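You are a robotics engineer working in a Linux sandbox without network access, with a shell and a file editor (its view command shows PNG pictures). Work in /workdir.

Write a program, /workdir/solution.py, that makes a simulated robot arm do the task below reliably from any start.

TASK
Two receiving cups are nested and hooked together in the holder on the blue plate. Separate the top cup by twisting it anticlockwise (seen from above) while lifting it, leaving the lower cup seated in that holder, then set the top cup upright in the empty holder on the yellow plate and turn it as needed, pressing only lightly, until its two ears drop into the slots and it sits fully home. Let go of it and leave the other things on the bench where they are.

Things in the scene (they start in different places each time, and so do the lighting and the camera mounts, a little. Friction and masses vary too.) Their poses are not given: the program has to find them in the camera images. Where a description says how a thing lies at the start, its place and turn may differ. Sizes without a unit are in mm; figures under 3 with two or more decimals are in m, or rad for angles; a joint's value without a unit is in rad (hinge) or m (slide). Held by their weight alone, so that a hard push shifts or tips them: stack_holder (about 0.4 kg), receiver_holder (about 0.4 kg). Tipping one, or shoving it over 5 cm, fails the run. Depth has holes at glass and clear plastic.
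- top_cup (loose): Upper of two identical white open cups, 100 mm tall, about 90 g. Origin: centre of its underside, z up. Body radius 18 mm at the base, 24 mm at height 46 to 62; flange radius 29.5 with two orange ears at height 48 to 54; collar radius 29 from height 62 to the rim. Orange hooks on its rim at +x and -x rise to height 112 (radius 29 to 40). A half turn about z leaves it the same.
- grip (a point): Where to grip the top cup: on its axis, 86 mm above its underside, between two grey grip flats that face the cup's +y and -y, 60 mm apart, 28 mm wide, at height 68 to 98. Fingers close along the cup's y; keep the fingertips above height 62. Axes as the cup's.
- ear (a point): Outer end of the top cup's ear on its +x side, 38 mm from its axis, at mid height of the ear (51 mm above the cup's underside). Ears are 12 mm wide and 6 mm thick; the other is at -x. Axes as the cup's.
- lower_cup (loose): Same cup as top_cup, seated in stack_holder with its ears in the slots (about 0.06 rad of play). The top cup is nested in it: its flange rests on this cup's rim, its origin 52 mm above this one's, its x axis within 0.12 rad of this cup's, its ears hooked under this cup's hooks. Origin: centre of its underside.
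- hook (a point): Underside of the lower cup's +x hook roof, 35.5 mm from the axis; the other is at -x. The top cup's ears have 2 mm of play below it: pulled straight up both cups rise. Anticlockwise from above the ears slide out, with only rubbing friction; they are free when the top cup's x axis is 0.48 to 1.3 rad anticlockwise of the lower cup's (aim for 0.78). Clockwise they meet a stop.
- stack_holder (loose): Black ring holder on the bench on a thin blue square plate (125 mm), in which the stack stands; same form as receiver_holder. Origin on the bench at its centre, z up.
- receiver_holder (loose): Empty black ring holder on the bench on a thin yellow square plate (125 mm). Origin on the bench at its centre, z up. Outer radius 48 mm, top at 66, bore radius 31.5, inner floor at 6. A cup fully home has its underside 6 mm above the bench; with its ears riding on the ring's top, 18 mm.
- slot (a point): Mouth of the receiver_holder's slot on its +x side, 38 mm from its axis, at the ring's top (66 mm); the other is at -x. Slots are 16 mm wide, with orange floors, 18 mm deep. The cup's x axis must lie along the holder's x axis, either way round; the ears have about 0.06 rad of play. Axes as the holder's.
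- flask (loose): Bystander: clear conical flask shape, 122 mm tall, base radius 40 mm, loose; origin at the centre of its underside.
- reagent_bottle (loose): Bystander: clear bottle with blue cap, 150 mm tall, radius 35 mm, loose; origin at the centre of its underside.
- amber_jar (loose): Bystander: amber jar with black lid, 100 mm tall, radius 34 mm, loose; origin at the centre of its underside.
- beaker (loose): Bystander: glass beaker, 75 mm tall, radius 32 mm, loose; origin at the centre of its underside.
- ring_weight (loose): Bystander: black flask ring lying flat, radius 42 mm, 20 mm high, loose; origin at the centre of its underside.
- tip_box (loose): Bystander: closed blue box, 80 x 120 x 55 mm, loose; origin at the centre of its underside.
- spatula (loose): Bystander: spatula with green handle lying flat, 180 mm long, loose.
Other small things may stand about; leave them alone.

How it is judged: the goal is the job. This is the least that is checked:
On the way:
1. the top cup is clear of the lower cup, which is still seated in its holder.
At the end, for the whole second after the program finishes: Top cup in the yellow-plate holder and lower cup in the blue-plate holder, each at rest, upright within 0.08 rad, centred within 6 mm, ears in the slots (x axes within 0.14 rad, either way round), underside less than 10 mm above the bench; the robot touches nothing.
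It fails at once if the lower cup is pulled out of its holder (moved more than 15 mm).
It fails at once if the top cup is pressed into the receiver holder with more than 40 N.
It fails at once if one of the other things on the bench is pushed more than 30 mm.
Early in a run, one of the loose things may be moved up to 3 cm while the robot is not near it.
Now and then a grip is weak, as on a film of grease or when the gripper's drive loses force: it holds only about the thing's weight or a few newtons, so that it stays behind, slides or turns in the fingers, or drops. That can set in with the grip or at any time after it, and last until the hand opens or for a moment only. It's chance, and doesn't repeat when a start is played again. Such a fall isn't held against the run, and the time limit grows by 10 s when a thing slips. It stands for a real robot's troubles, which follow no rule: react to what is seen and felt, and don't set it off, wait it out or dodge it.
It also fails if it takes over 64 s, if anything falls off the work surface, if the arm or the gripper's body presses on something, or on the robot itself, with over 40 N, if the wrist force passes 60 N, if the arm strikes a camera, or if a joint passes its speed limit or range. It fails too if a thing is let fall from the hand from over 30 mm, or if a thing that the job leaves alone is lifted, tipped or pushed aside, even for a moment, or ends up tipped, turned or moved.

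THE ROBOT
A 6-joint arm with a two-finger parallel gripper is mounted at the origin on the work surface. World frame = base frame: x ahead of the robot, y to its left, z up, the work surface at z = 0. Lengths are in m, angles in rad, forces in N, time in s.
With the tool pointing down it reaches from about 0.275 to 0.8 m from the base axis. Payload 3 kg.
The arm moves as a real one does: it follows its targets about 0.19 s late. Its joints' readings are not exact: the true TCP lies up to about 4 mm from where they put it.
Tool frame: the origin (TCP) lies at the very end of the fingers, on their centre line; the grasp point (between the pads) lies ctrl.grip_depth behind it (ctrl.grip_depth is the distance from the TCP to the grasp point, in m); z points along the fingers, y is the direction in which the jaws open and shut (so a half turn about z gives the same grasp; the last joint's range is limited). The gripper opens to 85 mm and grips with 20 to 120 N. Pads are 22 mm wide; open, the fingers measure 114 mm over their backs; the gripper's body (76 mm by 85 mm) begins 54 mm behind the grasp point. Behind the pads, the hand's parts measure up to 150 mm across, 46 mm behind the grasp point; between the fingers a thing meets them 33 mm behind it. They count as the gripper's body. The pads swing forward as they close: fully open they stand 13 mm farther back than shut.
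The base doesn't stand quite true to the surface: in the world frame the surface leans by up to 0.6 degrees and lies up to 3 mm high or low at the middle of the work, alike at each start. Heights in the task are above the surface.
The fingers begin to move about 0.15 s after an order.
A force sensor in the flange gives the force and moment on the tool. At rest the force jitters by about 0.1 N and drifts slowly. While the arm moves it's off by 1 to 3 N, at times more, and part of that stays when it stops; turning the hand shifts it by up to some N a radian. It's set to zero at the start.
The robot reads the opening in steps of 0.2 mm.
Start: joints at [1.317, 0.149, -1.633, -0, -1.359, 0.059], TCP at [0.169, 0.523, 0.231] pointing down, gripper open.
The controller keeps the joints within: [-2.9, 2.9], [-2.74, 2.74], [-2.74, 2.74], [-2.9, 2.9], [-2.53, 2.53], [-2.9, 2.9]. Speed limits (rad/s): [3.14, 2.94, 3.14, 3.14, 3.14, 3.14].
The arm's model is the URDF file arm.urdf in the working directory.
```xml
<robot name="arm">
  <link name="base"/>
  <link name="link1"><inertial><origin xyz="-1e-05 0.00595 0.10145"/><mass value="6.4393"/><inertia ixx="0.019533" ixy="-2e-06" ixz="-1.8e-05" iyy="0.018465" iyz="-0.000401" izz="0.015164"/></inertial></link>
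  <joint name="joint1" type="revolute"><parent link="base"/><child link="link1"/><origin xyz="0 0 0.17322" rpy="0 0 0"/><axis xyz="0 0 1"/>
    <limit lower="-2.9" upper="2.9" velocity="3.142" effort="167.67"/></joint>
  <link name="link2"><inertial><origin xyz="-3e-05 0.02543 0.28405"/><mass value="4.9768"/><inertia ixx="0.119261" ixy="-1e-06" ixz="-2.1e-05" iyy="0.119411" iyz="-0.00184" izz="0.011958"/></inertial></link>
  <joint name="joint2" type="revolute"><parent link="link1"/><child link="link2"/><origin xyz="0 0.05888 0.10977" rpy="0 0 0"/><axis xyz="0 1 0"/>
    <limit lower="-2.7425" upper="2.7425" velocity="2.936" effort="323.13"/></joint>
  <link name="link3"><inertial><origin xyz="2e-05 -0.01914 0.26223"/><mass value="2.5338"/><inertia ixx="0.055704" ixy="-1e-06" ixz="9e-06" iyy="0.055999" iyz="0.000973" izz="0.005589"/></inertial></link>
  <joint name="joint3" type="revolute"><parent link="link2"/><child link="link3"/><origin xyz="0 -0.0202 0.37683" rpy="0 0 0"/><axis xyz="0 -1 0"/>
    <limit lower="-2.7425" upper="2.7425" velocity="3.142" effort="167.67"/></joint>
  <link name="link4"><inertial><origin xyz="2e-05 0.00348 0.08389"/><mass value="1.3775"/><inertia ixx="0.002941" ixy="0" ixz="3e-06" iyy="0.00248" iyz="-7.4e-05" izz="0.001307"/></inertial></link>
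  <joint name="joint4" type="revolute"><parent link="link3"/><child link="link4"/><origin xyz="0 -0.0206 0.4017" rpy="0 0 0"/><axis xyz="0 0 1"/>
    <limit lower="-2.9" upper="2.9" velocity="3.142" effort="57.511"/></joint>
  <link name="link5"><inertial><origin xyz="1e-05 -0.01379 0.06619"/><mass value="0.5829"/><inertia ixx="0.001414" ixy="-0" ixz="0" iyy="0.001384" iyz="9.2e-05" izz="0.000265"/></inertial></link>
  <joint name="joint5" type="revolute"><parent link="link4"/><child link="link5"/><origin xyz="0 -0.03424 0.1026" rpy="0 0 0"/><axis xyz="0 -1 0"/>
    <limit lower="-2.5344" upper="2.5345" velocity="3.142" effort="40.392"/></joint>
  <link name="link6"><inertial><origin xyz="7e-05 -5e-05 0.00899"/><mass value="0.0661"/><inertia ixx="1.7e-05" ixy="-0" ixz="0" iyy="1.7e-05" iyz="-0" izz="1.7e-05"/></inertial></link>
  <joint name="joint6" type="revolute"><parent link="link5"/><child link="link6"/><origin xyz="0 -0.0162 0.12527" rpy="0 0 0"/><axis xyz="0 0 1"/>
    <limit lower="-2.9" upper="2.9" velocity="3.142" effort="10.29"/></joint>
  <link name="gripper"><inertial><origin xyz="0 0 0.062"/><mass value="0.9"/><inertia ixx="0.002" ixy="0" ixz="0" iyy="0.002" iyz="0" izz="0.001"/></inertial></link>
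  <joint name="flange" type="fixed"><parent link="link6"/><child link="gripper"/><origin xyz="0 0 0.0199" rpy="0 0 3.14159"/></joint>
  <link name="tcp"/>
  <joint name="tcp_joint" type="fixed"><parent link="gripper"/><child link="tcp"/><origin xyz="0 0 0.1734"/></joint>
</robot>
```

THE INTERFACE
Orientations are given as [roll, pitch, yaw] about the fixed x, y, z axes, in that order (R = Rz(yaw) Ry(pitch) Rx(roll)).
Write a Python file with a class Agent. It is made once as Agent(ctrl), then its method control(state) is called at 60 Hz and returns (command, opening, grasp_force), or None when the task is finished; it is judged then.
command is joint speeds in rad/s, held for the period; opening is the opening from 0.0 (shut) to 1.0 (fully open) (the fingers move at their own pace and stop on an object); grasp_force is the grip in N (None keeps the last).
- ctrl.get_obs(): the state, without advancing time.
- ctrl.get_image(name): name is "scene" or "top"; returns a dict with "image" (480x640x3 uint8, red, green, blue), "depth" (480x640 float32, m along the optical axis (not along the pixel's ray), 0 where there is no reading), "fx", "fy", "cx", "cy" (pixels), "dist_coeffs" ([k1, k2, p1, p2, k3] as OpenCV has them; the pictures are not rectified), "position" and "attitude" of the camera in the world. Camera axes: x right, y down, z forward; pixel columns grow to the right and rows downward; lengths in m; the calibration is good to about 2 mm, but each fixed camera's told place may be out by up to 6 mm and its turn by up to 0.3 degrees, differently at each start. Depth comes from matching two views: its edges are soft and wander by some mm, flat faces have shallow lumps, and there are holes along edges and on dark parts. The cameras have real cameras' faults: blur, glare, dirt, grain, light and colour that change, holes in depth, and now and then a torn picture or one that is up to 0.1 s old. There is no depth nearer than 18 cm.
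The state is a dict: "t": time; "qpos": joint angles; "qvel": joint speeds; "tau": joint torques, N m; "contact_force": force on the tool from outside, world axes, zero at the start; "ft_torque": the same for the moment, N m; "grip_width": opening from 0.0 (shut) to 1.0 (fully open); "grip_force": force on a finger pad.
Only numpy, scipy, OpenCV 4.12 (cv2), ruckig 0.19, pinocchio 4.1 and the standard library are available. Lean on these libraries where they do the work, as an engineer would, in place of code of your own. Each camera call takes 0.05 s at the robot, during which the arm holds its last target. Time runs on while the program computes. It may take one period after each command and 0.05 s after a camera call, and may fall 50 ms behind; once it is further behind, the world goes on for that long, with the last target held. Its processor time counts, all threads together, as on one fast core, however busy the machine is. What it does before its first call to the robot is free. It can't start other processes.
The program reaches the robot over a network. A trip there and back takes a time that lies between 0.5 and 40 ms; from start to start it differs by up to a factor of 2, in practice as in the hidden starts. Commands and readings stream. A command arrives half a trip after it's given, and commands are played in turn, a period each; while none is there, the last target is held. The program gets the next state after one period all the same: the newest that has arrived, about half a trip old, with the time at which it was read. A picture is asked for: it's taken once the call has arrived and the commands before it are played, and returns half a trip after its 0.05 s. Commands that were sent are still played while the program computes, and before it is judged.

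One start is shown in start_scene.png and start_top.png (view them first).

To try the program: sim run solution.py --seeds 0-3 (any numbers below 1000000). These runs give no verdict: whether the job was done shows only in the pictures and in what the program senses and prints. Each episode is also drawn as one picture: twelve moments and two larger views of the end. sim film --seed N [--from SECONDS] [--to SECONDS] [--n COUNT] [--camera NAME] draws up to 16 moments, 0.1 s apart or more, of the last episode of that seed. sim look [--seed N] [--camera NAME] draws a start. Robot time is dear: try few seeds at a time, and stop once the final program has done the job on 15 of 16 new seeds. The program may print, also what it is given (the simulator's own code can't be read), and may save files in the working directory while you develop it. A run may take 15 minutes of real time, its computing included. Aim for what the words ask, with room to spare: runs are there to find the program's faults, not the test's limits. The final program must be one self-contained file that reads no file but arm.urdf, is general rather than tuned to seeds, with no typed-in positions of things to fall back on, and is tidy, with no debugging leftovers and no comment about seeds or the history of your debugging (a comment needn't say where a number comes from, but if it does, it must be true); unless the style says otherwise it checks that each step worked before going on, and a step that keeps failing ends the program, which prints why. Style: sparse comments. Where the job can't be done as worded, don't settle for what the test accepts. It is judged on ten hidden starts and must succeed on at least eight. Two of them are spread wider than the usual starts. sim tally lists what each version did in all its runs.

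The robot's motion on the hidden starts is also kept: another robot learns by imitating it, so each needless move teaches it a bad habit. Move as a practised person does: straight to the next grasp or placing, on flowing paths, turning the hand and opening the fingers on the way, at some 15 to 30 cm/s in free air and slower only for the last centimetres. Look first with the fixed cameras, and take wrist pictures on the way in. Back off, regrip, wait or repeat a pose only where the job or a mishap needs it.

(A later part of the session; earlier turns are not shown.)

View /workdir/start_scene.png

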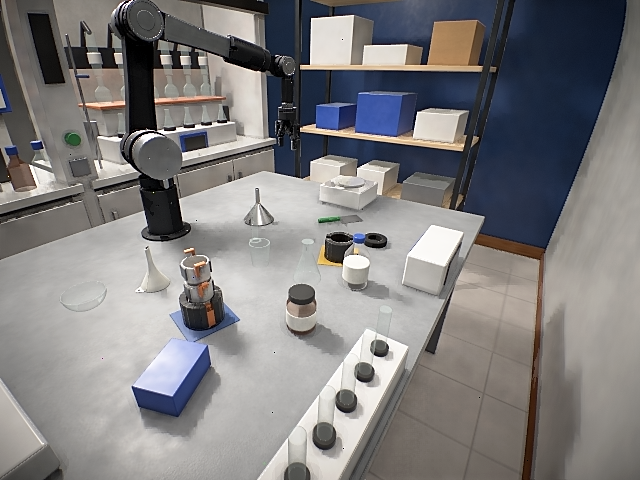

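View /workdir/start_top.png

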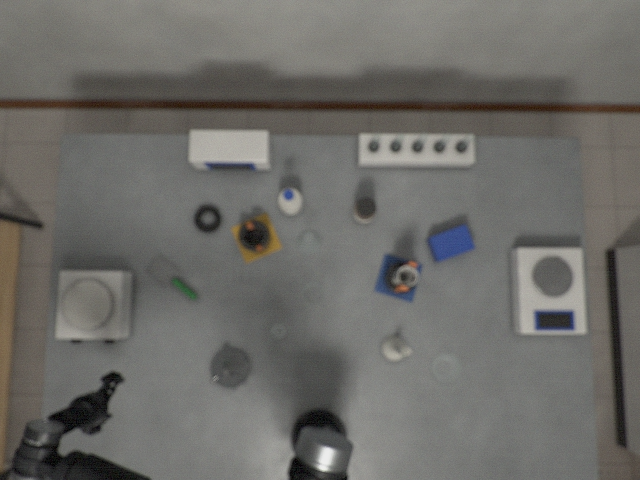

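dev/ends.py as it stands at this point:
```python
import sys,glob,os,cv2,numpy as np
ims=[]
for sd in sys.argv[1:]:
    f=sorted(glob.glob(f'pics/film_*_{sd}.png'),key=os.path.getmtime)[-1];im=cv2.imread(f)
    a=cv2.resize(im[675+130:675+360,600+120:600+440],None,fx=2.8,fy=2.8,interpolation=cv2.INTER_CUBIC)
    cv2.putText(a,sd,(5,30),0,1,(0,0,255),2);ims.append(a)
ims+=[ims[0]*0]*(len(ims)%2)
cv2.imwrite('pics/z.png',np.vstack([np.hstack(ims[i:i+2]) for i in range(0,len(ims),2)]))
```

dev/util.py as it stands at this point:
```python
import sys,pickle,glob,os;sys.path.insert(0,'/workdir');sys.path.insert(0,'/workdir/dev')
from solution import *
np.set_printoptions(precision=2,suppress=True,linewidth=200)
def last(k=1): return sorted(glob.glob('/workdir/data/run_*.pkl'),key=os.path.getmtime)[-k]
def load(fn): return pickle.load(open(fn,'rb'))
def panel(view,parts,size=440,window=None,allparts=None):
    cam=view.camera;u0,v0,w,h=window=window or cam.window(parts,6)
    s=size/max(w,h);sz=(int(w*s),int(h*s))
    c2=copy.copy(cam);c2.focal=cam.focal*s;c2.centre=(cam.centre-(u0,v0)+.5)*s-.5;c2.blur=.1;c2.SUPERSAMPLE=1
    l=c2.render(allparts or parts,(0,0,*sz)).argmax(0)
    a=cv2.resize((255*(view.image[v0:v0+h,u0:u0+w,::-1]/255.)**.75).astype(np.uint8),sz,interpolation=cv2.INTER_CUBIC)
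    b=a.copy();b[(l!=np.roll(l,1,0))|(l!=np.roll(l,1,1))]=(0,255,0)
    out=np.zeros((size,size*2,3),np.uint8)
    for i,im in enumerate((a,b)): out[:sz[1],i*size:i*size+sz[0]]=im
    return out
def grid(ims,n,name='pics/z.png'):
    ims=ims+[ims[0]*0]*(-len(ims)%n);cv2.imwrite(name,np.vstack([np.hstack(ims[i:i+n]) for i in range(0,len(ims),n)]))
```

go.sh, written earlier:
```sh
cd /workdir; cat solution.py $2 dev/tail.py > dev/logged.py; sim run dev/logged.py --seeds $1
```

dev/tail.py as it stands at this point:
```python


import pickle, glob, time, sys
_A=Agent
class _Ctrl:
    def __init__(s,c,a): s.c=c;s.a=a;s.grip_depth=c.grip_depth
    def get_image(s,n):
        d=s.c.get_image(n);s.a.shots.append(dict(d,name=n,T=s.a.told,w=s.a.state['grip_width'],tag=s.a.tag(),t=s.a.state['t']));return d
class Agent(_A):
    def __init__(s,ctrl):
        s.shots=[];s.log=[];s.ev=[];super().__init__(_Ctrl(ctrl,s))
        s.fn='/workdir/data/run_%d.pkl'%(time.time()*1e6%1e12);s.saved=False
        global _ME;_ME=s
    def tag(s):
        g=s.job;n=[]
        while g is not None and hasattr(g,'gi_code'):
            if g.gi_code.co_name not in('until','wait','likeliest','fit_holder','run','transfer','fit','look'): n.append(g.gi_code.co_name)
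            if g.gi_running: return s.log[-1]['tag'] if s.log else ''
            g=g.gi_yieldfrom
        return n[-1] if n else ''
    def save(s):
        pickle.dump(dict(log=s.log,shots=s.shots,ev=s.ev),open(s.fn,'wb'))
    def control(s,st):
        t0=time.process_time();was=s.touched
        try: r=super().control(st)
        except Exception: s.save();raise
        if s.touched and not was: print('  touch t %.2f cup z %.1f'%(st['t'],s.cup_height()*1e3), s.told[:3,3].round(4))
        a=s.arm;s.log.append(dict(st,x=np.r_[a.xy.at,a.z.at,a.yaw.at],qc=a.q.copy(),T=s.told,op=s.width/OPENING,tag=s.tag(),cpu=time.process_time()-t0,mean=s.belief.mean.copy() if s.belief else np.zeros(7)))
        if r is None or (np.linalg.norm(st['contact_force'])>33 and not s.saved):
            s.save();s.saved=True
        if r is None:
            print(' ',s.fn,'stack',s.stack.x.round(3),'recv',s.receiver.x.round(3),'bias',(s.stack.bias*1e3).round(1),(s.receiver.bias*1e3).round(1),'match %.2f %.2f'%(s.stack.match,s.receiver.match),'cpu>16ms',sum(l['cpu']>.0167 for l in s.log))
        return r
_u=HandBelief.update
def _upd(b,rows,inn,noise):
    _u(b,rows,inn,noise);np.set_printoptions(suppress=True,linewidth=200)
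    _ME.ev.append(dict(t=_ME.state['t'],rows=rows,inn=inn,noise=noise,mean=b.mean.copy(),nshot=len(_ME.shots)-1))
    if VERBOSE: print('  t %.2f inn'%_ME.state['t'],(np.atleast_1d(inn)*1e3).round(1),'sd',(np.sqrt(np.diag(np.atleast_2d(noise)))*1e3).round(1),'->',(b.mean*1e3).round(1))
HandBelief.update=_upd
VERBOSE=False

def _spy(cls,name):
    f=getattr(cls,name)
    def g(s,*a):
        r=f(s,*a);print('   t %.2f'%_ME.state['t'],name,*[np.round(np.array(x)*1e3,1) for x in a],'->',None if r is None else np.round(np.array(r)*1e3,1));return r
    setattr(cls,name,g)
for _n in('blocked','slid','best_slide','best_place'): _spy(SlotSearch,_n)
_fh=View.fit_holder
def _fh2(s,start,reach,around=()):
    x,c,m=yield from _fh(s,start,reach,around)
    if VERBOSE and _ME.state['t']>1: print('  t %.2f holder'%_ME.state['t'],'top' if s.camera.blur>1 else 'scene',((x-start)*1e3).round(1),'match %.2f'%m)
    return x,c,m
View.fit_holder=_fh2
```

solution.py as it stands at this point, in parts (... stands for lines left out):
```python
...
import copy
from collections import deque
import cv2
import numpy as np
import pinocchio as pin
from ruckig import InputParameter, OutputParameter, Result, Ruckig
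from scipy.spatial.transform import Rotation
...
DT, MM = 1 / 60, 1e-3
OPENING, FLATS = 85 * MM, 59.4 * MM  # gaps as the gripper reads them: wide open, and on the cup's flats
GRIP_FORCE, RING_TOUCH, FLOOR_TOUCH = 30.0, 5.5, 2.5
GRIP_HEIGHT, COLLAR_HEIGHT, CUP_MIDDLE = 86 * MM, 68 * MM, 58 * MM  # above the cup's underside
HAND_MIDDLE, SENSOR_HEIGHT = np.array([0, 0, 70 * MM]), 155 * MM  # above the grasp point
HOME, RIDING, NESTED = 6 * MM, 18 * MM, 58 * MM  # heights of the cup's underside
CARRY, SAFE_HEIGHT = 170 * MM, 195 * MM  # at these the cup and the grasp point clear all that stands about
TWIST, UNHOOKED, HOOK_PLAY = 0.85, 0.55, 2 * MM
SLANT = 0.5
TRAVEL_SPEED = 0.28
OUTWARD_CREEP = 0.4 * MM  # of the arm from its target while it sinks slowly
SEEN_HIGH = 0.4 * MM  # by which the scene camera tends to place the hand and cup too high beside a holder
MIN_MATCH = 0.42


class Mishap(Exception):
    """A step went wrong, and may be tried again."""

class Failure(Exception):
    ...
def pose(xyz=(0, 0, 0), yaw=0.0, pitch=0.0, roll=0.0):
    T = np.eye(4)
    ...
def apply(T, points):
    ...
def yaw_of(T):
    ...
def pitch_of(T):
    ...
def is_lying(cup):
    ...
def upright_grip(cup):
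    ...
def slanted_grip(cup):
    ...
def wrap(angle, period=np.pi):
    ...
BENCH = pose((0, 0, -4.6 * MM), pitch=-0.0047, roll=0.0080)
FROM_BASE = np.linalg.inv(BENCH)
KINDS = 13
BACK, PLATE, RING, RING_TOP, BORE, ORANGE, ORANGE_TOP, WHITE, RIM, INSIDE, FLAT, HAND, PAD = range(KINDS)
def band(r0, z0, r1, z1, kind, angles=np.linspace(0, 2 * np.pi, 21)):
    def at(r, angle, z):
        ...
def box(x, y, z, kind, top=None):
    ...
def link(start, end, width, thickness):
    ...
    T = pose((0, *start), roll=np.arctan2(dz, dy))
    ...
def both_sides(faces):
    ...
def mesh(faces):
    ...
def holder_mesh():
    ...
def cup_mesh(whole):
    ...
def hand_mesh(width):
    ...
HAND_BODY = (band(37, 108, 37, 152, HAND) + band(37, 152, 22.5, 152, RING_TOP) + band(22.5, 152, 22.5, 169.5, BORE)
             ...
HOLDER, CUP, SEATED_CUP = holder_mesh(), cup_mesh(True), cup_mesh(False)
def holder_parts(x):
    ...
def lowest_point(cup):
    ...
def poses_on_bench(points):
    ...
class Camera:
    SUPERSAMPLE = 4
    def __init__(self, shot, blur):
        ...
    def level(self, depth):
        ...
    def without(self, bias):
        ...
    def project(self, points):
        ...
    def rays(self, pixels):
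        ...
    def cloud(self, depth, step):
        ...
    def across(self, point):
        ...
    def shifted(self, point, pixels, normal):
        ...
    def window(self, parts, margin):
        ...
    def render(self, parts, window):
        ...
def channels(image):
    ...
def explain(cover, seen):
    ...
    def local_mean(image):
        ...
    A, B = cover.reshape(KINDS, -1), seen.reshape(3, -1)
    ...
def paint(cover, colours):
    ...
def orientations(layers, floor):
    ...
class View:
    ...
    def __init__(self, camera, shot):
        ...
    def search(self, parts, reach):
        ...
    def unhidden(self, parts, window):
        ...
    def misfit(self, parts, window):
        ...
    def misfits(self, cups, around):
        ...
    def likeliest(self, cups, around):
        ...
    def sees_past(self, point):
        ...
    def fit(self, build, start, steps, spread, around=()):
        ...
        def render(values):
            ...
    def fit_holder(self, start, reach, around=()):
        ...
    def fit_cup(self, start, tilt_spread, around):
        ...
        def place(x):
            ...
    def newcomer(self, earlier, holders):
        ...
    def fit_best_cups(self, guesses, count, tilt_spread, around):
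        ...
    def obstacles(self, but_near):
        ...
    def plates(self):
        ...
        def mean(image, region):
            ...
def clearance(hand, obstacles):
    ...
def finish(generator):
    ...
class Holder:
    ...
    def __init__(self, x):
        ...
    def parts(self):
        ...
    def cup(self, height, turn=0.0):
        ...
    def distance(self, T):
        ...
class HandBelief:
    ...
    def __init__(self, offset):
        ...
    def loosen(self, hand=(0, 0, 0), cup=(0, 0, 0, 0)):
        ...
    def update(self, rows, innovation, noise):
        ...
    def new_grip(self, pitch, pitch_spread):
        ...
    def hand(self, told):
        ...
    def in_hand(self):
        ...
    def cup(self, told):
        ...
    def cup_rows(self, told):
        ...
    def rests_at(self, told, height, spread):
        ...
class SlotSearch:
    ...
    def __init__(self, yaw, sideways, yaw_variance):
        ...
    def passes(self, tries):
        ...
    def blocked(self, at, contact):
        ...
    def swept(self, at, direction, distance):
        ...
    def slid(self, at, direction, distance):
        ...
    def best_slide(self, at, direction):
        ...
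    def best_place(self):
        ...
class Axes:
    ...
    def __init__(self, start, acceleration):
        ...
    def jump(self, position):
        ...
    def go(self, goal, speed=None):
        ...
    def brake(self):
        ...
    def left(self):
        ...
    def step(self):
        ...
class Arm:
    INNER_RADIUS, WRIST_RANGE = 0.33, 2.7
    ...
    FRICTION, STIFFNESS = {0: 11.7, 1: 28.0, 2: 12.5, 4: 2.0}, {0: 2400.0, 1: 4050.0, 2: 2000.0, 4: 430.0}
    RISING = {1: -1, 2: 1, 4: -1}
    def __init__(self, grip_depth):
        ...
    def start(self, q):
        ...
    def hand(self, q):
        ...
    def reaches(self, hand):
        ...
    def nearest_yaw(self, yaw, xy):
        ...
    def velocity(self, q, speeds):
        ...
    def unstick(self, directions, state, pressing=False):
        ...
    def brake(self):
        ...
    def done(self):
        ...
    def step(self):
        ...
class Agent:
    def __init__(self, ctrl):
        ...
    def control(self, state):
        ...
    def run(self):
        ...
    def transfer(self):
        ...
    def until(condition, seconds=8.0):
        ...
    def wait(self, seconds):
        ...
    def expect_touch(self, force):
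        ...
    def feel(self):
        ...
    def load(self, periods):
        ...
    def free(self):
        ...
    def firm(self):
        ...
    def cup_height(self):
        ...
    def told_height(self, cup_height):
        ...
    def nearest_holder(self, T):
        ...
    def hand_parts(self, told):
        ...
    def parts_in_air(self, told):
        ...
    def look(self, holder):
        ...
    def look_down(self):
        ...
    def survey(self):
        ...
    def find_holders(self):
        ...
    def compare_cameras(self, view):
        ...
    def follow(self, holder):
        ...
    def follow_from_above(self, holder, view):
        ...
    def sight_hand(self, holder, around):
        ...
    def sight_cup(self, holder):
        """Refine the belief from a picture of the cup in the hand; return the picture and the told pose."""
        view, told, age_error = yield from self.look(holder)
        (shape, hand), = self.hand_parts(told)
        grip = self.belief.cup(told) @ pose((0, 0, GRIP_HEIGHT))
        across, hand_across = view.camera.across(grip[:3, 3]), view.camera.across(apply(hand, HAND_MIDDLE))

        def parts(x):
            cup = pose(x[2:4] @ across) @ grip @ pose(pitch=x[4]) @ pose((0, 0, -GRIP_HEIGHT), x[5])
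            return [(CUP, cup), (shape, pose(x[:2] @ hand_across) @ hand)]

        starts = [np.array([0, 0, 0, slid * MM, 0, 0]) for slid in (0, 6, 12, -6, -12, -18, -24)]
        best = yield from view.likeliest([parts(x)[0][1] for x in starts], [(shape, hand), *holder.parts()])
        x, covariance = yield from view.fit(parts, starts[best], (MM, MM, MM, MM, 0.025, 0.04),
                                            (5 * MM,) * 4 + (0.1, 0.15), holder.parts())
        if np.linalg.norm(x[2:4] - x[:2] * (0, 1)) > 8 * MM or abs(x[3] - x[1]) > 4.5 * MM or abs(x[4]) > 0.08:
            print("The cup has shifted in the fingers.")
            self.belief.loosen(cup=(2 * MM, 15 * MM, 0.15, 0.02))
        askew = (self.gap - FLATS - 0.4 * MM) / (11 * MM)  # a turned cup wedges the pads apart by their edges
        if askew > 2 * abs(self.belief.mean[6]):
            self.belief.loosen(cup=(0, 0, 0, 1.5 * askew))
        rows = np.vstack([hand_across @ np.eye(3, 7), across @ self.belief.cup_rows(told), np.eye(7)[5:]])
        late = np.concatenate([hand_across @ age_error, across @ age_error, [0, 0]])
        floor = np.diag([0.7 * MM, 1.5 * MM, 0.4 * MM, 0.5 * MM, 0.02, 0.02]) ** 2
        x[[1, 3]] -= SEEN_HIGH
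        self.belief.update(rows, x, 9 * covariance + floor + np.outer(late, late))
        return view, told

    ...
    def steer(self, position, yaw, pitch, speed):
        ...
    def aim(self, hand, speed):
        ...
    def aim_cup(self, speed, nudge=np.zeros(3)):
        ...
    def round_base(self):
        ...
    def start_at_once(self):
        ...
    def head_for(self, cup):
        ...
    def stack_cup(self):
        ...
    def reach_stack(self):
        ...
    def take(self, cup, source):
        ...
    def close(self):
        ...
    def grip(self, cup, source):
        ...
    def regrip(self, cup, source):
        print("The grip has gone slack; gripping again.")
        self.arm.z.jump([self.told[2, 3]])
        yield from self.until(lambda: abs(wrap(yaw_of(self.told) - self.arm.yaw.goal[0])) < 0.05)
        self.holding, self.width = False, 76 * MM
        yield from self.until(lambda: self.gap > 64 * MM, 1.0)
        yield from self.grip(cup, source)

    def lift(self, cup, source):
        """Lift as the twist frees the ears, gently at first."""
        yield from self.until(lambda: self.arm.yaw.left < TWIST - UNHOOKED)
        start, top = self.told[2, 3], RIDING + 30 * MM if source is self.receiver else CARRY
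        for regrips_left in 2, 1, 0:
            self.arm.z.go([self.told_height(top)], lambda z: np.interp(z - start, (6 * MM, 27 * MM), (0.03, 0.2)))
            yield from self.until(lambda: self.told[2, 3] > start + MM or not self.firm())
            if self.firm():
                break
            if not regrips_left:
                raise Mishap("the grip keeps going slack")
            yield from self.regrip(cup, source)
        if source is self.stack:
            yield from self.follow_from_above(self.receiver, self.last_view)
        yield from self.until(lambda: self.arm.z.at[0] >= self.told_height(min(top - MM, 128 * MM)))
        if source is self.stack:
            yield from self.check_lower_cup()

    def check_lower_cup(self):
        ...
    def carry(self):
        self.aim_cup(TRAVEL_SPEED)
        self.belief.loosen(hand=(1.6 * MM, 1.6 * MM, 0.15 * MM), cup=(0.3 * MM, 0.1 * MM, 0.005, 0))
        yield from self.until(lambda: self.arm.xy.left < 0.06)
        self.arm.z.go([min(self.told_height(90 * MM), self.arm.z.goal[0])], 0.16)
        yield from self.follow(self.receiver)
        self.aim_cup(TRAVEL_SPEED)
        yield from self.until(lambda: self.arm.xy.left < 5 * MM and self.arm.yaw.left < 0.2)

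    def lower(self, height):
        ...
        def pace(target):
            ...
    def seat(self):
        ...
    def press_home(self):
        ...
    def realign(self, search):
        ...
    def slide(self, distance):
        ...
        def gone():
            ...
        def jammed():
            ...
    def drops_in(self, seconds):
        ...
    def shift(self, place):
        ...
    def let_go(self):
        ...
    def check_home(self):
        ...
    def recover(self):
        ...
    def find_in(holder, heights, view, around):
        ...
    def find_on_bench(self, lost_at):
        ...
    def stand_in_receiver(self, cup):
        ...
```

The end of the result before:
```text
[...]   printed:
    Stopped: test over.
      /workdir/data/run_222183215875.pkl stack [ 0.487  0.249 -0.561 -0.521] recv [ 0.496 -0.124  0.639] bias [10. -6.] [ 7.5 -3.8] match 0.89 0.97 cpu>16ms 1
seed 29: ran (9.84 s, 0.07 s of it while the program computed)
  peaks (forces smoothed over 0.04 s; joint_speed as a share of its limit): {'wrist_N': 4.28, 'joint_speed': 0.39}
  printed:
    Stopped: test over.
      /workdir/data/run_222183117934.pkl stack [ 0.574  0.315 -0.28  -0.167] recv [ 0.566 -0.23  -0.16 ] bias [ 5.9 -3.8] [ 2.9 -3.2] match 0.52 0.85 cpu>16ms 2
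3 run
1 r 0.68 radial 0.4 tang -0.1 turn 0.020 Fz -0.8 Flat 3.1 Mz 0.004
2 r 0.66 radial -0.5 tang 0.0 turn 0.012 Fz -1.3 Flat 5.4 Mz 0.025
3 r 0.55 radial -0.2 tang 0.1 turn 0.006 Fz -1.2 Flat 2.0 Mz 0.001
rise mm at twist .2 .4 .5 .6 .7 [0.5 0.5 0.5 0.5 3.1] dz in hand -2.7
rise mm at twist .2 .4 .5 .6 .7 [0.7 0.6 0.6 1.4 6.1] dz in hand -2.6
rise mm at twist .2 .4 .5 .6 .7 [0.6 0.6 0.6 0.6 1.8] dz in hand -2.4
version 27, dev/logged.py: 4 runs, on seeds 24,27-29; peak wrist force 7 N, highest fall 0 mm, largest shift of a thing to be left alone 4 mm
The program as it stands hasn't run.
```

```bash
cd /workdir && python3 - <<'E'
s=open('solution.py').read()
def rep(a,b):
    global s
    assert s.count(a)==1,(s.count(a),a)
    s=s.replace(a,b)
rep("""        self.arm.z.jump([self.told[2, 3]])
        yield from self.until(lambda: abs(wrap(yaw_of(self.told) - self.arm.yaw.goal[0])) < 0.05)
""","""        self.arm.z.jump([min(self.told[2, 3], cup[2, 3] + GRIP_HEIGHT - self.belief.mean[2] + HOOK_PLAY)])
        yield from self.until(lambda: abs(wrap(yaw_of(self.told) - self.arm.yaw.goal[0])) < 0.05)
""")
rep("self.told[2, 3] > start + MM or not self.firm()","self.told[2, 3] > start + 4 * MM or not self.firm()")
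open('solution.py','w').write(s)
E
grep -n "def jump" -A6 solution.py; sed -n '/^class Arm/,/^# ---- The job/p' solution.py | tail -32; awk 'length>120' solution.py
```

```text
599:    def jump(self, position):
600-        self.at = np.array(position, float)
601-        self.input.current_position = self.at.tolist()
602-        self.input.current_velocity = self.input.current_acceleration = [0.0] * len(self.at)
603-        self.go(self.at, 0.1)
604-
605-    def go(self, goal, speed=None):
        self.lead_kept = 1.0 if pressing else np.exp(-DT / 0.3)

    def brake(self):
        for axes in self.axes:
            axes.brake()

    @property
    def done(self):
        return all(axes.done for axes in self.axes)

    def step(self):
        for axes in self.axes:
            axes.step()
        xy, radius = self.xy.at, np.linalg.norm(self.xy.at)
        if radius < self.INNER_RADIUS:  # bend the path round the base
            xy = xy / radius * (self.INNER_RADIUS + 0.03 * np.expm1((radius - self.INNER_RADIUS) / 0.03))
        goal = BENCH @ pose((*xy, *self.z.at), *self.yaw.at, *self.tilt.at) @ self.tool
        q = self.q.copy()
        for _ in range(2):
            J = pin.computeFrameJacobian(self.model, self.data, q, self.frame, pin.LOCAL_WORLD_ALIGNED)
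            now = pin.updateFramePlacement(self.model, self.data, self.frame)
            error = np.concatenate([goal[:3, 3] - now.translation, pin.log3(goal[:3, :3] @ now.rotation.T)])
            q += J.T @ np.linalg.solve(J @ J.T + 1e-5 * np.eye(6), error)
        speeds = (np.clip(q, self.lowest, self.highest) - self.q) / DT
        speeds /= max(1.0, abs(speeds).max() / 2.4)
        self.q += speeds * DT
        speeds += (self.lead - self.lead_sent) / DT
        self.lead, self.lead_sent = self.lead * self.lead_kept, self.lead
        return speeds


# ---- The job ----
```

```bash
cd /workdir && export OMP_NUM_THREADS=1 OPENBLAS_NUM_THREADS=1; md5sum solution.py; sim run solution.py --seeds 200-205 | grep -v drawn; python3 dev/ends.py 200 201 202 203 204 205; sim tally | tail -1
```

View /workdir/pics/z.png

```text
d059fedae58b1ff864ce018e8ec2ea21  solution.py
seed 200: ran (13.77 s, 0.06 s of it while the program computed)
  peaks (forces smoothed over 0.04 s; joint_speed as a share of its limit): {'wrist_N': 7.92, 'joint_speed': 0.4}
  printed:
    The top cup is home in the receiver.
seed 201: ran (24.37 s, 0.08 s of it while the program computed)
  peaks (forces smoothed over 0.04 s; joint_speed as a share of its limit): {'wrist_N': 9.45, 'joint_speed': 0.4}
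  printed:
    The cup rests on the ring; realigning.
    The cup rests on the ring; realigning.
    The cup rests on the ring; realigning.
    The cup rests on the ring; realigning.
    The top cup is home in the receiver.
seed 202: ran (13.67 s)
  peaks (forces smoothed over 0.04 s; joint_speed as a share of its limit): {'wrist_N': 9.98, 'joint_speed': 0.4}
  printed:
    The top cup is home in the receiver.
seed 203: ran (20.21 s, 0.16 s of it while the program computed)
  peaks (forces smoothed over 0.04 s; joint_speed as a share of its limit): {'wrist_N': 8.43, 'joint_speed': 0.39}
  printed:
    The cup rests on the ring; realigning.
    The cup rests on the ring; realigning.
    The cup rests on the ring; realigning.
    The top cup is home in the receiver.
seed 204: ran (14.06 s, 0.05 s of it while the program computed)
  peaks (forces smoothed over 0.04 s; joint_speed as a share of its limit): {'wrist_N': 6.49, 'joint_speed': 0.4}
  printed:
    The top cup is home in the receiver.
seed 205: ran (13.28 s, 0.12 s of it while the program computed)
  peaks (forces smoothed over 0.04 s; joint_speed as a share of its limit): {'wrist_N': 9.2, 'joint_speed': 0.4}
  printed:
    The top cup is home in the receiver.
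6 run
version 28, solution.py as it stands: 6 runs, on seeds 200-205; peak wrist force 10 N, highest fall 0 mm, largest shift of a thing to be left alone 0 mm
```

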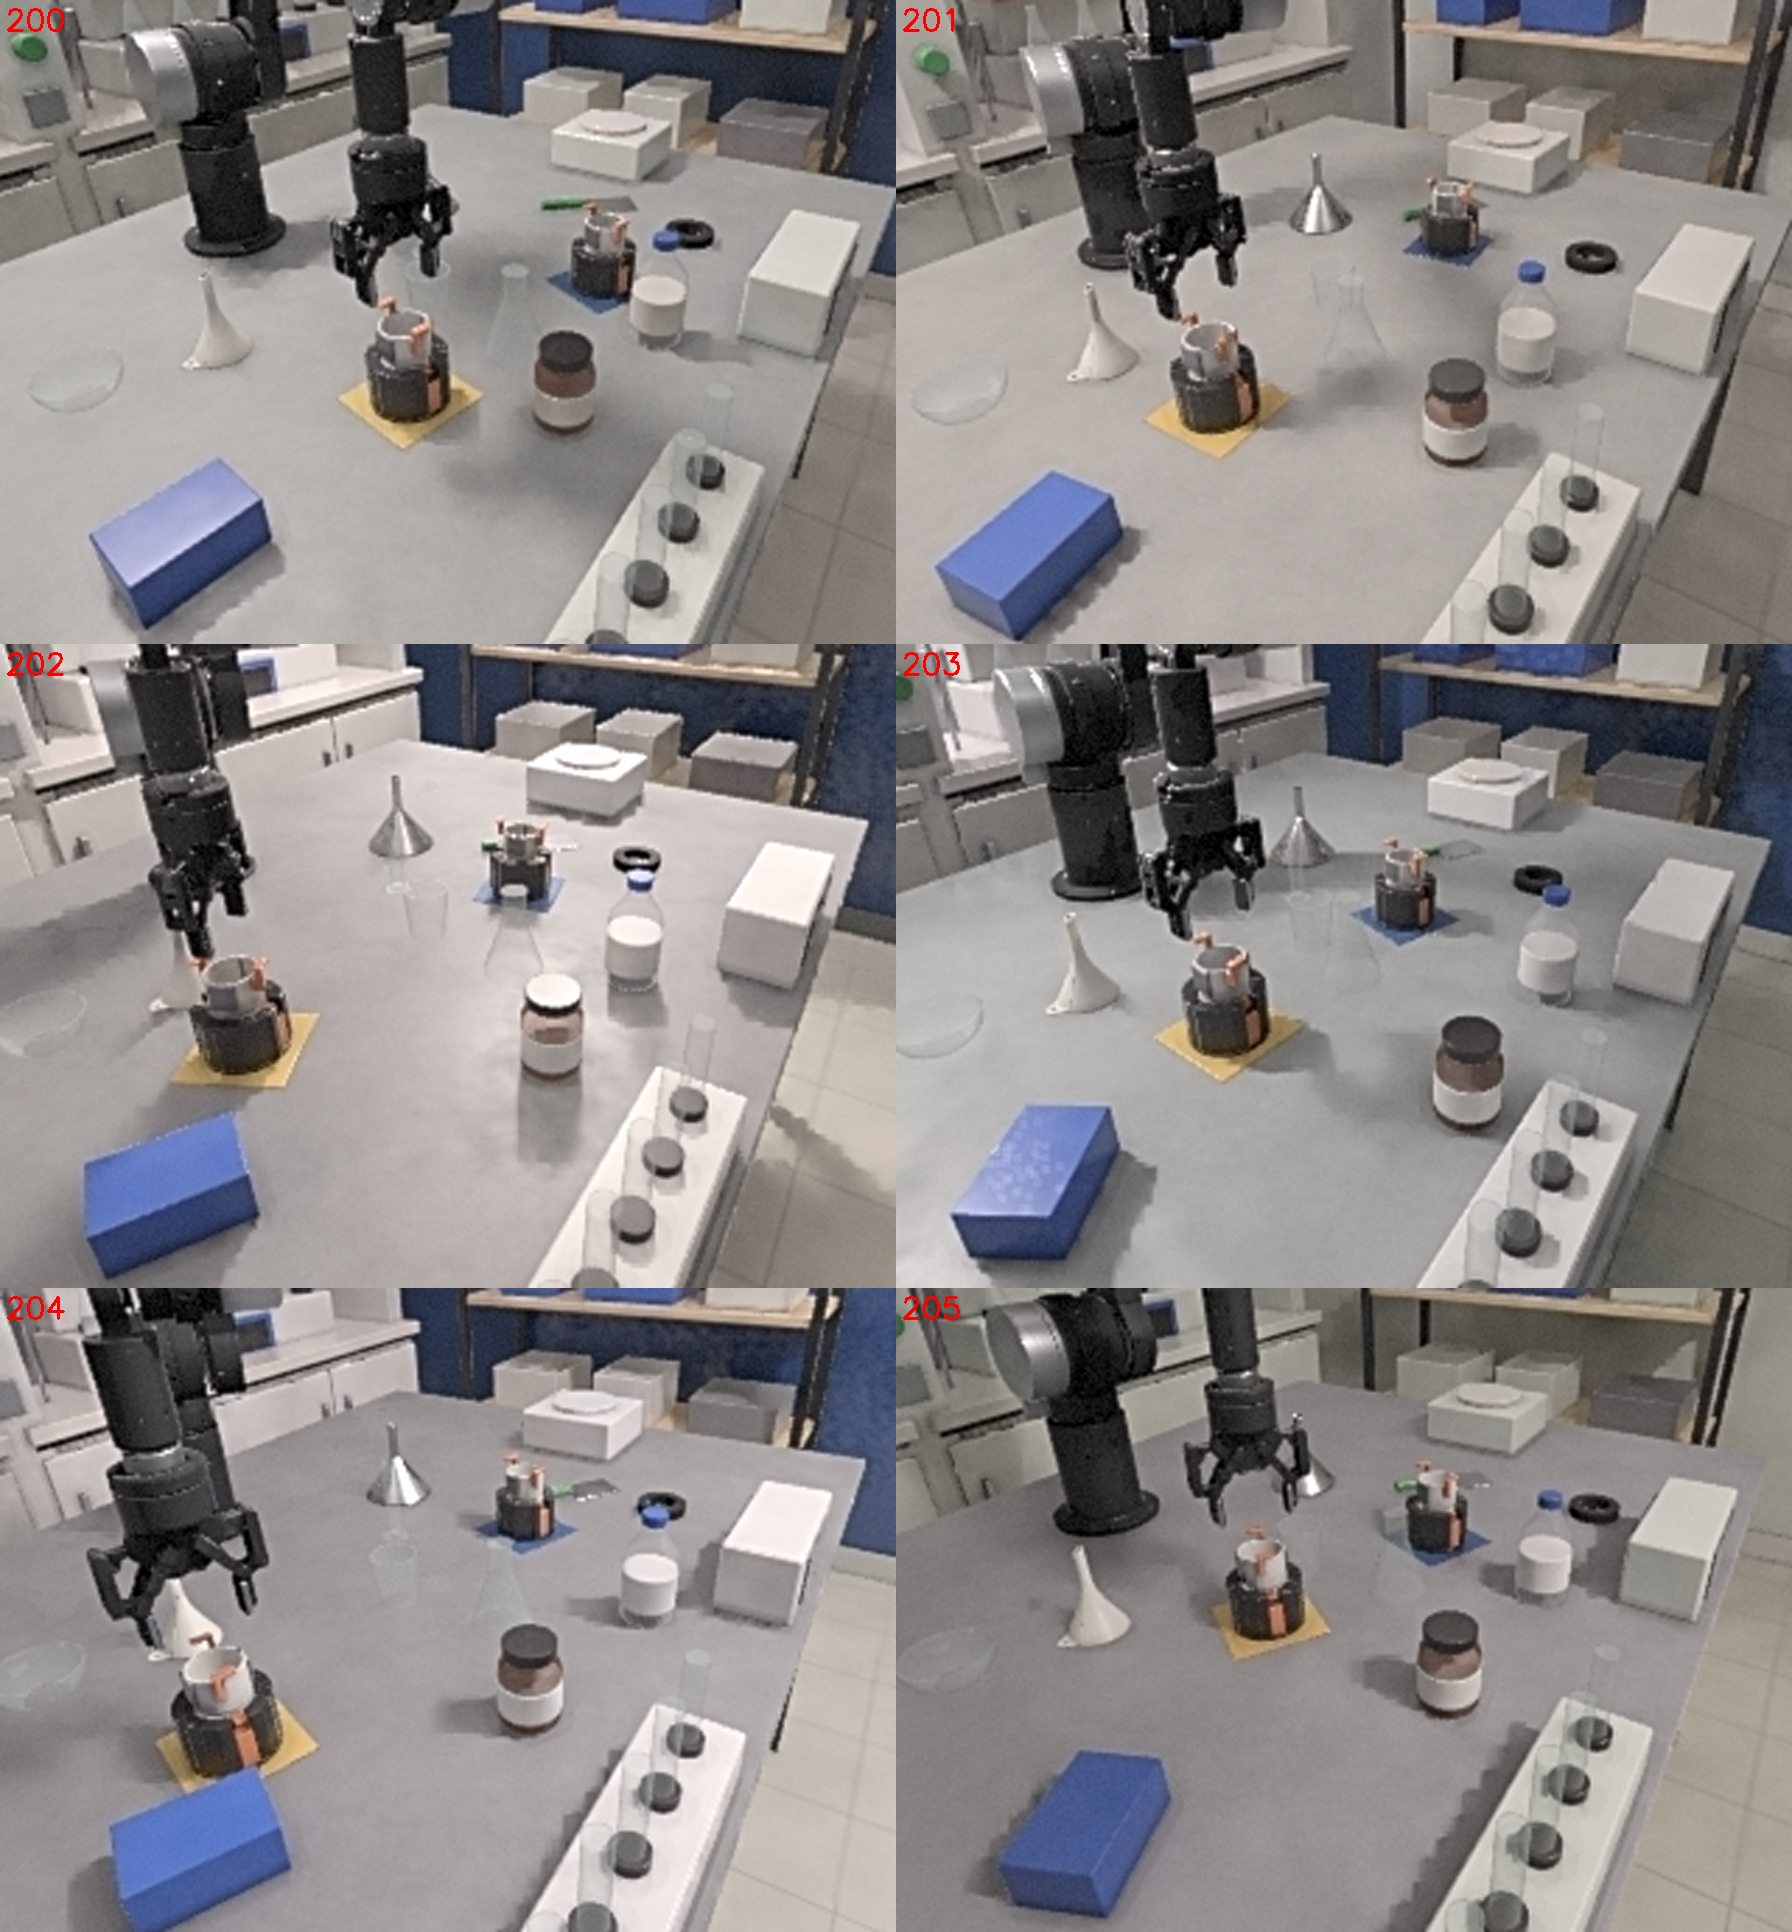

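```bash
cd /workdir && export OMP_NUM_THREADS=1 OPENBLAS_NUM_THREADS=1; sed -i 's/^VERBOSE=False/VERBOSE=True/' dev/tail.py; bash dev/go.sh 201 | grep -v drawn;  bash dev/go.sh 203 | grep -v drawn
```

```text
seed 201: ran (16.84 s, 0.17 s of it while the program computed)
  peaks (forces smoothed over 0.04 s; joint_speed as a share of its limit): {'wrist_N': 9.69, 'joint_speed': 0.4}
  printed:
      t 1.79 holder scene [-0.1  0.   4.6  0.9] match 0.83
      t 2.63 inn [-0.5  0.5] sd [0.9 2.8] -> [-2.7 -0.1  0.1  0.   0.   0.   0. ]
      t 3.62 inn [-2.9] sd [0.2] -> [-2.7 -0.1 -0.2 -0.  -2.6  0.8  0. ]
      t 4.15 inn [  0.4   0.   -0.4  -0.9 -14.1  13.8] sd [ 0.9  1.7  0.9  1.2 35.  44.9] -> [-2.1 -0.9  0.  -0.4 -2.8  0.2  0.5]
      t 4.97 holder top [ 0.  -0.2 -0.1] match 1.29
      t 7.40 holder scene [ -9.8 -19.2  -2. ] match 0.95
      t 7.68 holder scene [ -9.8 -19.2  -1.1] match 0.99
      t 9.45 inn [  0.6   2.2   0.4   0.8 -21.9  -7.5] sd [ 0.7  1.7  0.6  0.9 24.6 27.3] -> [-2.9  0.3  0.4 -0.5 -3.1 -3.3 -0.5]
      touch t 10.63 cup z 17.8 [ 0.4667 -0.2107  0.1066]
    The cup rests on the ring; realigning.
      t 10.75 inn [0.] sd [0.7] -> [-2.9  0.3  0.4 -0.5 -3.1 -3.3 -0.5]
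      t 11.23 inn [ 0.1  1.4  0.3  1.4 13.6 -6.8] sd [ 0.7  1.5  0.7  0.7 25.9 28.5] -> [-3.9  1.2  0.4 -0.5 -3.1 -1.5 -1.2]
       t 11.25 blocked [ 0.   0.4 -1.1] [-20.   20.2] -> None
       t 11.25 best_slide [ 0.   0.4 -1.1] [411.5 911.4] -> 0.0
       t 11.25 best_place -> [ 1.8 -1.4  2.8]
      touch t 14.48 cup z 6.1 [ 0.4685 -0.213   0.0949]
    The top cup is home in the receiver.
      /workdir/data/run_222331878547.pkl stack [0.467 0.318 0.107 0.14 ] recv [ 0.462 -0.21   0.057] bias [4.3 0. ] [ 4.7 -0.5] match 0.81 0.99 cpu>16ms 3
1 run
seed 203: ran (16.17 s, 0.06 s of it while the program computed)
  peaks (forces smoothed over 0.04 s; joint_speed as a share of its limit): {'wrist_N': 8.72, 'joint_speed': 0.39}
  printed:
      t 2.08 holder scene [ -0.1   0.6  -9.  -16.3] match 0.81
      t 2.91 inn [-2.2  0.8] sd [0.9 2.6] -> [-4.9  0.6  0.2  0.   0.   0.   0. ]
      t 3.97 inn [-3.1] sd [0.2] -> [-5.   0.7 -0.1 -0.  -2.8  1.1  0. ]
      t 4.45 inn [ 0.  -0.7 -1.3 -1.2 11.2  1.4] sd [ 0.8  1.7  1.7  1.1 37.8 68.1] -> [-3.9 -1.4 -0.  -0.9 -2.9  2.5 -0.9]
      t 5.23 holder top [20.7  1.9  2.4] match 1.31
      t 7.12 holder scene [ -0.3  -0.3 -10.8] match 0.86
      t 8.75 inn [ 4.5  0.9  2.3  0.6  5.5 27. ] sd [ 0.7  1.7  0.8  1.2 29.2 31.7] -> [-2.2  1.7  0.1 -1.8 -3.   4.4  1. ]
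      touch t 9.92 cup z 17.3 [ 0.4785 -0.184   0.1063]
    The cup rests on the ring; realigning.
      t 10.03 inn [0.6] sd [0.7] -> [-2.1  1.7  0.1 -1.8 -3.   4.4  1. ]
      t 10.52 inn [ 0.8  0.7  0.9  1.3 19.2  5.4] sd [ 0.7  1.6  0.7  0.9 30.9 29.5] -> [-2.7  2.8  0.  -1.7 -2.9  6.4  0.9]
       t 10.53 blocked [-0.2  0.4 -0.7] [-19.8  27.2] -> None
       t 10.53 best_slide [-0.2  0.4 -0.7] [358.9 933.4] -> 0.0
       t 10.53 best_place -> [ 1.6 -1.4 -1.2]
      touch t 13.82 cup z 6.0 [ 0.4804 -0.186   0.0949]
    The top cup is home in the receiver.
      /workdir/data/run_222376282884.pkl stack [ 0.496  0.173 -0.319 -0.24 ] recv [ 0.474 -0.182 -0.078] bias [ 5.8 -2.5] [ 4.6 -6.3] match 0.81 0.98 cpu>16ms 2
1 run
```

```bash
cd /workdir && export OMP_NUM_THREADS=1 OPENBLAS_NUM_THREADS=1; python3 - <<'E'
import sys;sys.path.insert(0,'dev')
from util import *
rows=[]
for k in range(1,41):
    fn=last(k);D=load(fn);L=D['log'];S=D['shots']
    if 'ev' not in D: continue
    ev=[e for e in D['ev'] if 'inn' in e and np.size(e['inn'])>=5 and S[e['nshot']]['T'][2,3]<.135]
    if not ev or L[-1]['T'][2,3]>.2: continue
    sc=Camera(S[1],.68);T=S[ev[0]['nshot']]['T'];d=np.linalg.norm(T[:3,3]-sc.p);away=(T[:2,3]-sc.p[:2]);away/=np.linalg.norm(away)
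    corr=.4 if int(fn.split('_')[1][:-4])>220400000000 else 0
    i=np.array([e['inn'][:4] for e in ev])*1e3;i[:,[1,3]]+=corr
    # where the arm was when it first came to ring height, and where it went in
    ph=[l for l in L if l['t']>ev[0]['t']]
    z=lambda l:l['T'][2,3]+l['mean'][2]+l['mean'][4]-GRIP_HEIGHT
    a=next((l for l in ph if z(l)<.019),None);b=next((l for l in ph if z(l)<.012),None)
    if a is None or b is None: continue
    mv=(b['T'][:2,3]-a['T'][:2,3])*1e3
    rows.append((d,corr,*i[0],len(ev),mv@away,mv@[-away[1],away[0]],np.sqrt(ev[0]['noise'][3,3])*1e3))
rows=np.array(sorted(rows));np.set_printoptions(precision=2,suppress=True)
print('dist corr  hs hu cs cu  n  moved_away moved_side sd');print(rows)
for m in (rows[:,0]<1,rows[:,0]>=1): print(rows[m,2:6].mean(0),rows[m,2:6].std(0))
E
```

```text
dist corr  hs hu cs cu  n  moved_away moved_side sd
[[  0.63   0.    -1.76   0.29  -0.74  -0.25   3.    -0.03   1.21   0.98]
 [  0.63   0.    -1.8    0.35  -0.69   0.1    2.    -0.05   1.78   0.9 ]
 [  0.68   0.    -2.1    1.97  -1.6    1.21   1.    -0.03   0.08   1.2 ]
 [  0.7    0.    -0.12   0.84   0.73  -0.86   1.     0.29   0.07   0.82]
 [  0.72   0.4   -0.03   0.53   1.31 -11.21   2.     2.86   1.25   0.95]
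 [  0.74   0.    -0.3    1.27  -1.46  -0.02   1.    -0.08   0.03   1.18]
 [  0.77   0.4    0.34   1.6    1.03   1.37   2.    -2.84  -0.09   0.82]
 [  0.77   0.4    1.96   0.69   1.61   0.74   2.    -1.12   1.92   0.92]
 [  0.78   0.4    0.19   0.92   1.21  -0.47   2.     0.     0.     0.59]
 [  0.79   0.4    4.47   1.28   2.29   0.98   2.    -2.92   0.15   1.17]
 [  0.79   0.4   -0.7    1.37   0.03   1.94   5.    -0.3    0.34   0.73]
 [  0.79   0.4    0.57   2.58   0.39   1.23   2.    -2.98   0.7    0.94]
 [  0.79   0.    -0.67   0.71  -0.56   0.44   1.     0.5   -0.7    1.31]
 [  0.84   0.    -0.16  -0.11  -0.01   0.66   1.    -0.06   0.03   0.78]
 [  0.93   0.4    1.3   -0.09   0.74  -0.83   1.    -0.06   0.     1.02]
 [  0.95   0.    -3.35   0.37  -4.43  -0.84   3.     3.06  -1.95   1.02]
 [  1.     0.    -2.05   1.24  -2.57  -0.07   2.     2.53  -0.43   0.93]
 [  1.     0.    -2.08  -0.34  -2.76  -1.37   3.     3.66  -1.08   1.02]
 [  1.     0.    -2.09  -0.29  -2.72  -1.2    2.     1.39  -2.63   0.98]
 [  1.     0.    -1.72   0.43  -2.82  -0.46   2.     2.75  -0.55   1.36]
 [  1.     0.    -0.62  -0.26  -0.54  -0.26   1.    -0.02  -0.03   1.14]
 [  1.01   0.    -1.06  -0.88  -0.19  -0.66   1.    -0.02  -0.05   1.46]
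 [  1.03   0.    -1.02   0.72  -1.07  -1.56   2.     3.1   -0.05   1.16]
 [  1.04   0.    -3.01   1.5   -3.29   0.3    3.     1.28   0.13   1.46]
 [  1.04   0.    -2.27   0.46  -0.3    0.15   1.    -0.03   0.02   1.14]
 [  1.05   0.     2.07   0.46   1.63  -1.23   2.     2.51   0.03   1.09]
 [  1.06   0.     2.02   0.61   1.63  -1.56   2.     2.25   0.01   1.12]
 [  1.06   0.     1.6    1.65   1.71  -0.86   2.     2.51   0.13   1.43]
 [  1.07   0.4    0.28  -0.35   0.74  -1.21   2.     1.81   0.16   1.22]
 [  1.08   0.    -0.03   0.3   -0.43  -1.88   2.     1.38   0.13   1.25]
 [  1.12   0.4   -0.05   0.2    0.72  -1.17   2.     2.35   1.78   1.17]
 [  1.15   0.     1.85   1.18   0.16   1.04   1.     0.    -0.02   1.47]]
[-0.5   0.78 -0.55 -0.45] [1.73 0.75 1.77 2.63]
[-0.02  0.47  0.06 -0.74] [1.61 0.72 1.35 0.85]
```

```bash
cd /workdir && export OMP_NUM_THREADS=1 OPENBLAS_NUM_THREADS=1; python3 - <<'E'
import sys;sys.path.insert(0,'dev')
from util import *
R=[]
for k in range(1,36):
    D=load(last(k));L=D['log'];S=D['shots'];t=np.array([l['t'] for l in L]);P=np.array([l['T'][:3,3] for l in L])
    s=next((s for s in S if s['name']=='scene' and s['tag'] in('lift','check_lower_cup')),None)
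    if s is None or abs(s['w']*85-59.4)>.5: continue
    i=int(np.argmin(abs(t-s['t'])));b=HandBelief(np.zeros(2));b.mean=np.r_[L[i]['mean'],0][:7]
    i0=next(i for i,l in enumerate(L) if l['grip_force']>18)
    sc=Camera(S[1],.68);s0=next(x for x in S if x['name']=='scene' and x['t']>=t[i0]-.01)
    def meas(s):
        v=View(sc,s);parts=[(CUP,b.cup(s['T'])),(hand_mesh(s['w']*.085),b.hand(s['T']))];p=b.hand(s['T'])[:3,3];ac=sc.across(p)
        sh,m=v.search(parts[1:],9);st=ac@sc.shifted(p,sh,np.cross(*ac))
        x,_=finish(v.fit(lambda x:[(a,pose(x@ac)@T) for a,T in parts],st,(MM,MM),(5*MM,5*MM)));return x[1]/ac[1,2]
    dz=meas(s)-meas(s0)
    sl=slice(i-10,i+10);tp=np.interp(P[i,2]+dz,P[sl,2],t[sl])
    R.append(((t[i+1]-t[i])*1e3,(t[i+2]-t[i+1])*1e3,(tp-t[i])*1e3,dz*1e3))
np.set_printoptions(precision=0,suppress=True);print(np.array(sorted(R)))
E
```

```text
[[67. 17. -8. -2.]
 [67. 17. -1. -0.]
 [67. 17. -4. -1.]
 [67. 17. -0. -0.]
 [67. 17. -0. -0.]
 [67. 17.  0.  0.]
 [67. 17.  2.  0.]
 [67. 17.  2.  0.]
 [67. 17. -9. -2.]
 [67. 17. -3. -1.]
 [67. 17. -2. -0.]
 [67. 17.  2.  0.]
 [67. 17.  4.  1.]
 [67. 17.  4.  1.]
 [67. 17.  0.  0.]
 [67. 17. -9. -2.]
 [67. 17. -7. -1.]
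 [67. 17. -4. -1.]
 [67. 17. -3. -1.]
 [67. 17. -2. -0.]
 [67. 17. -2. -0.]
 [67. 17. -1. -0.]
 [67. 17.  1.  0.]
 [67. 17.  2.  0.]
 [67. 17.  3.  1.]
 [67. 17.  3.  1.]
 [67. 17.  4.  1.]
 [67. 17.  4.  1.]
 [75. 17. -3. -1.]]
```

```bash
cd /workdir && python3 - <<'E'
s=open('solution.py').read()
def rep(a,b):
    global s
    assert s.count(a)==1,(s.count(a),a)
    s=s.replace(a,b)
rep("SEEN_HIGH = 0.4 * MM  # by which the scene camera tends to place the hand and cup too high beside a holder","HAND_SEEN_HIGH = 1.0 * MM  # by which the hand's rough model tends to fit higher in a picture than the held cup's")
rep("x[[1, 3]] -= SEEN_HIGH","x[1] -= HAND_SEEN_HIGH")
rep("hand=(1.6 * MM, 1.6 * MM, 0.15 * MM)","hand=(3.5 * MM, 3.5 * MM, 0.15 * MM)")
open('solution.py','w').write(s)
E
export OMP_NUM_THREADS=1 OPENBLAS_NUM_THREADS=1; sim run solution.py --seeds 201,203,14,20 2>&1 | grep -v drawn
```

```text
seed 201: ran (14.02 s)
  peaks (forces smoothed over 0.04 s; joint_speed as a share of its limit): {'wrist_N': 9.77, 'joint_speed': 0.4}
  printed:
    The top cup is home in the receiver.
seed 203: ran (13.69 s, 0.08 s of it while the program computed)
  peaks (forces smoothed over 0.04 s; joint_speed as a share of its limit): {'wrist_N': 8.96, 'joint_speed': 0.39}
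  printed:
    The top cup is home in the receiver.
seed 14: ran (16.92 s, 0.13 s of it while the program computed)
  peaks (forces smoothed over 0.04 s; joint_speed as a share of its limit): {'wrist_N': 8.04, 'joint_speed': 0.4}
  printed:
    The cup rests on the ring; realigning.
    The top cup is home in the receiver.
seed 20: ran (14.95 s, 0.16 s of it while the program computed)
  peaks (forces smoothed over 0.04 s; joint_speed as a share of its limit): {'wrist_N': 9.41, 'joint_speed': 0.39}
  printed:
    The top cup is home in the receiver.
4 run
```

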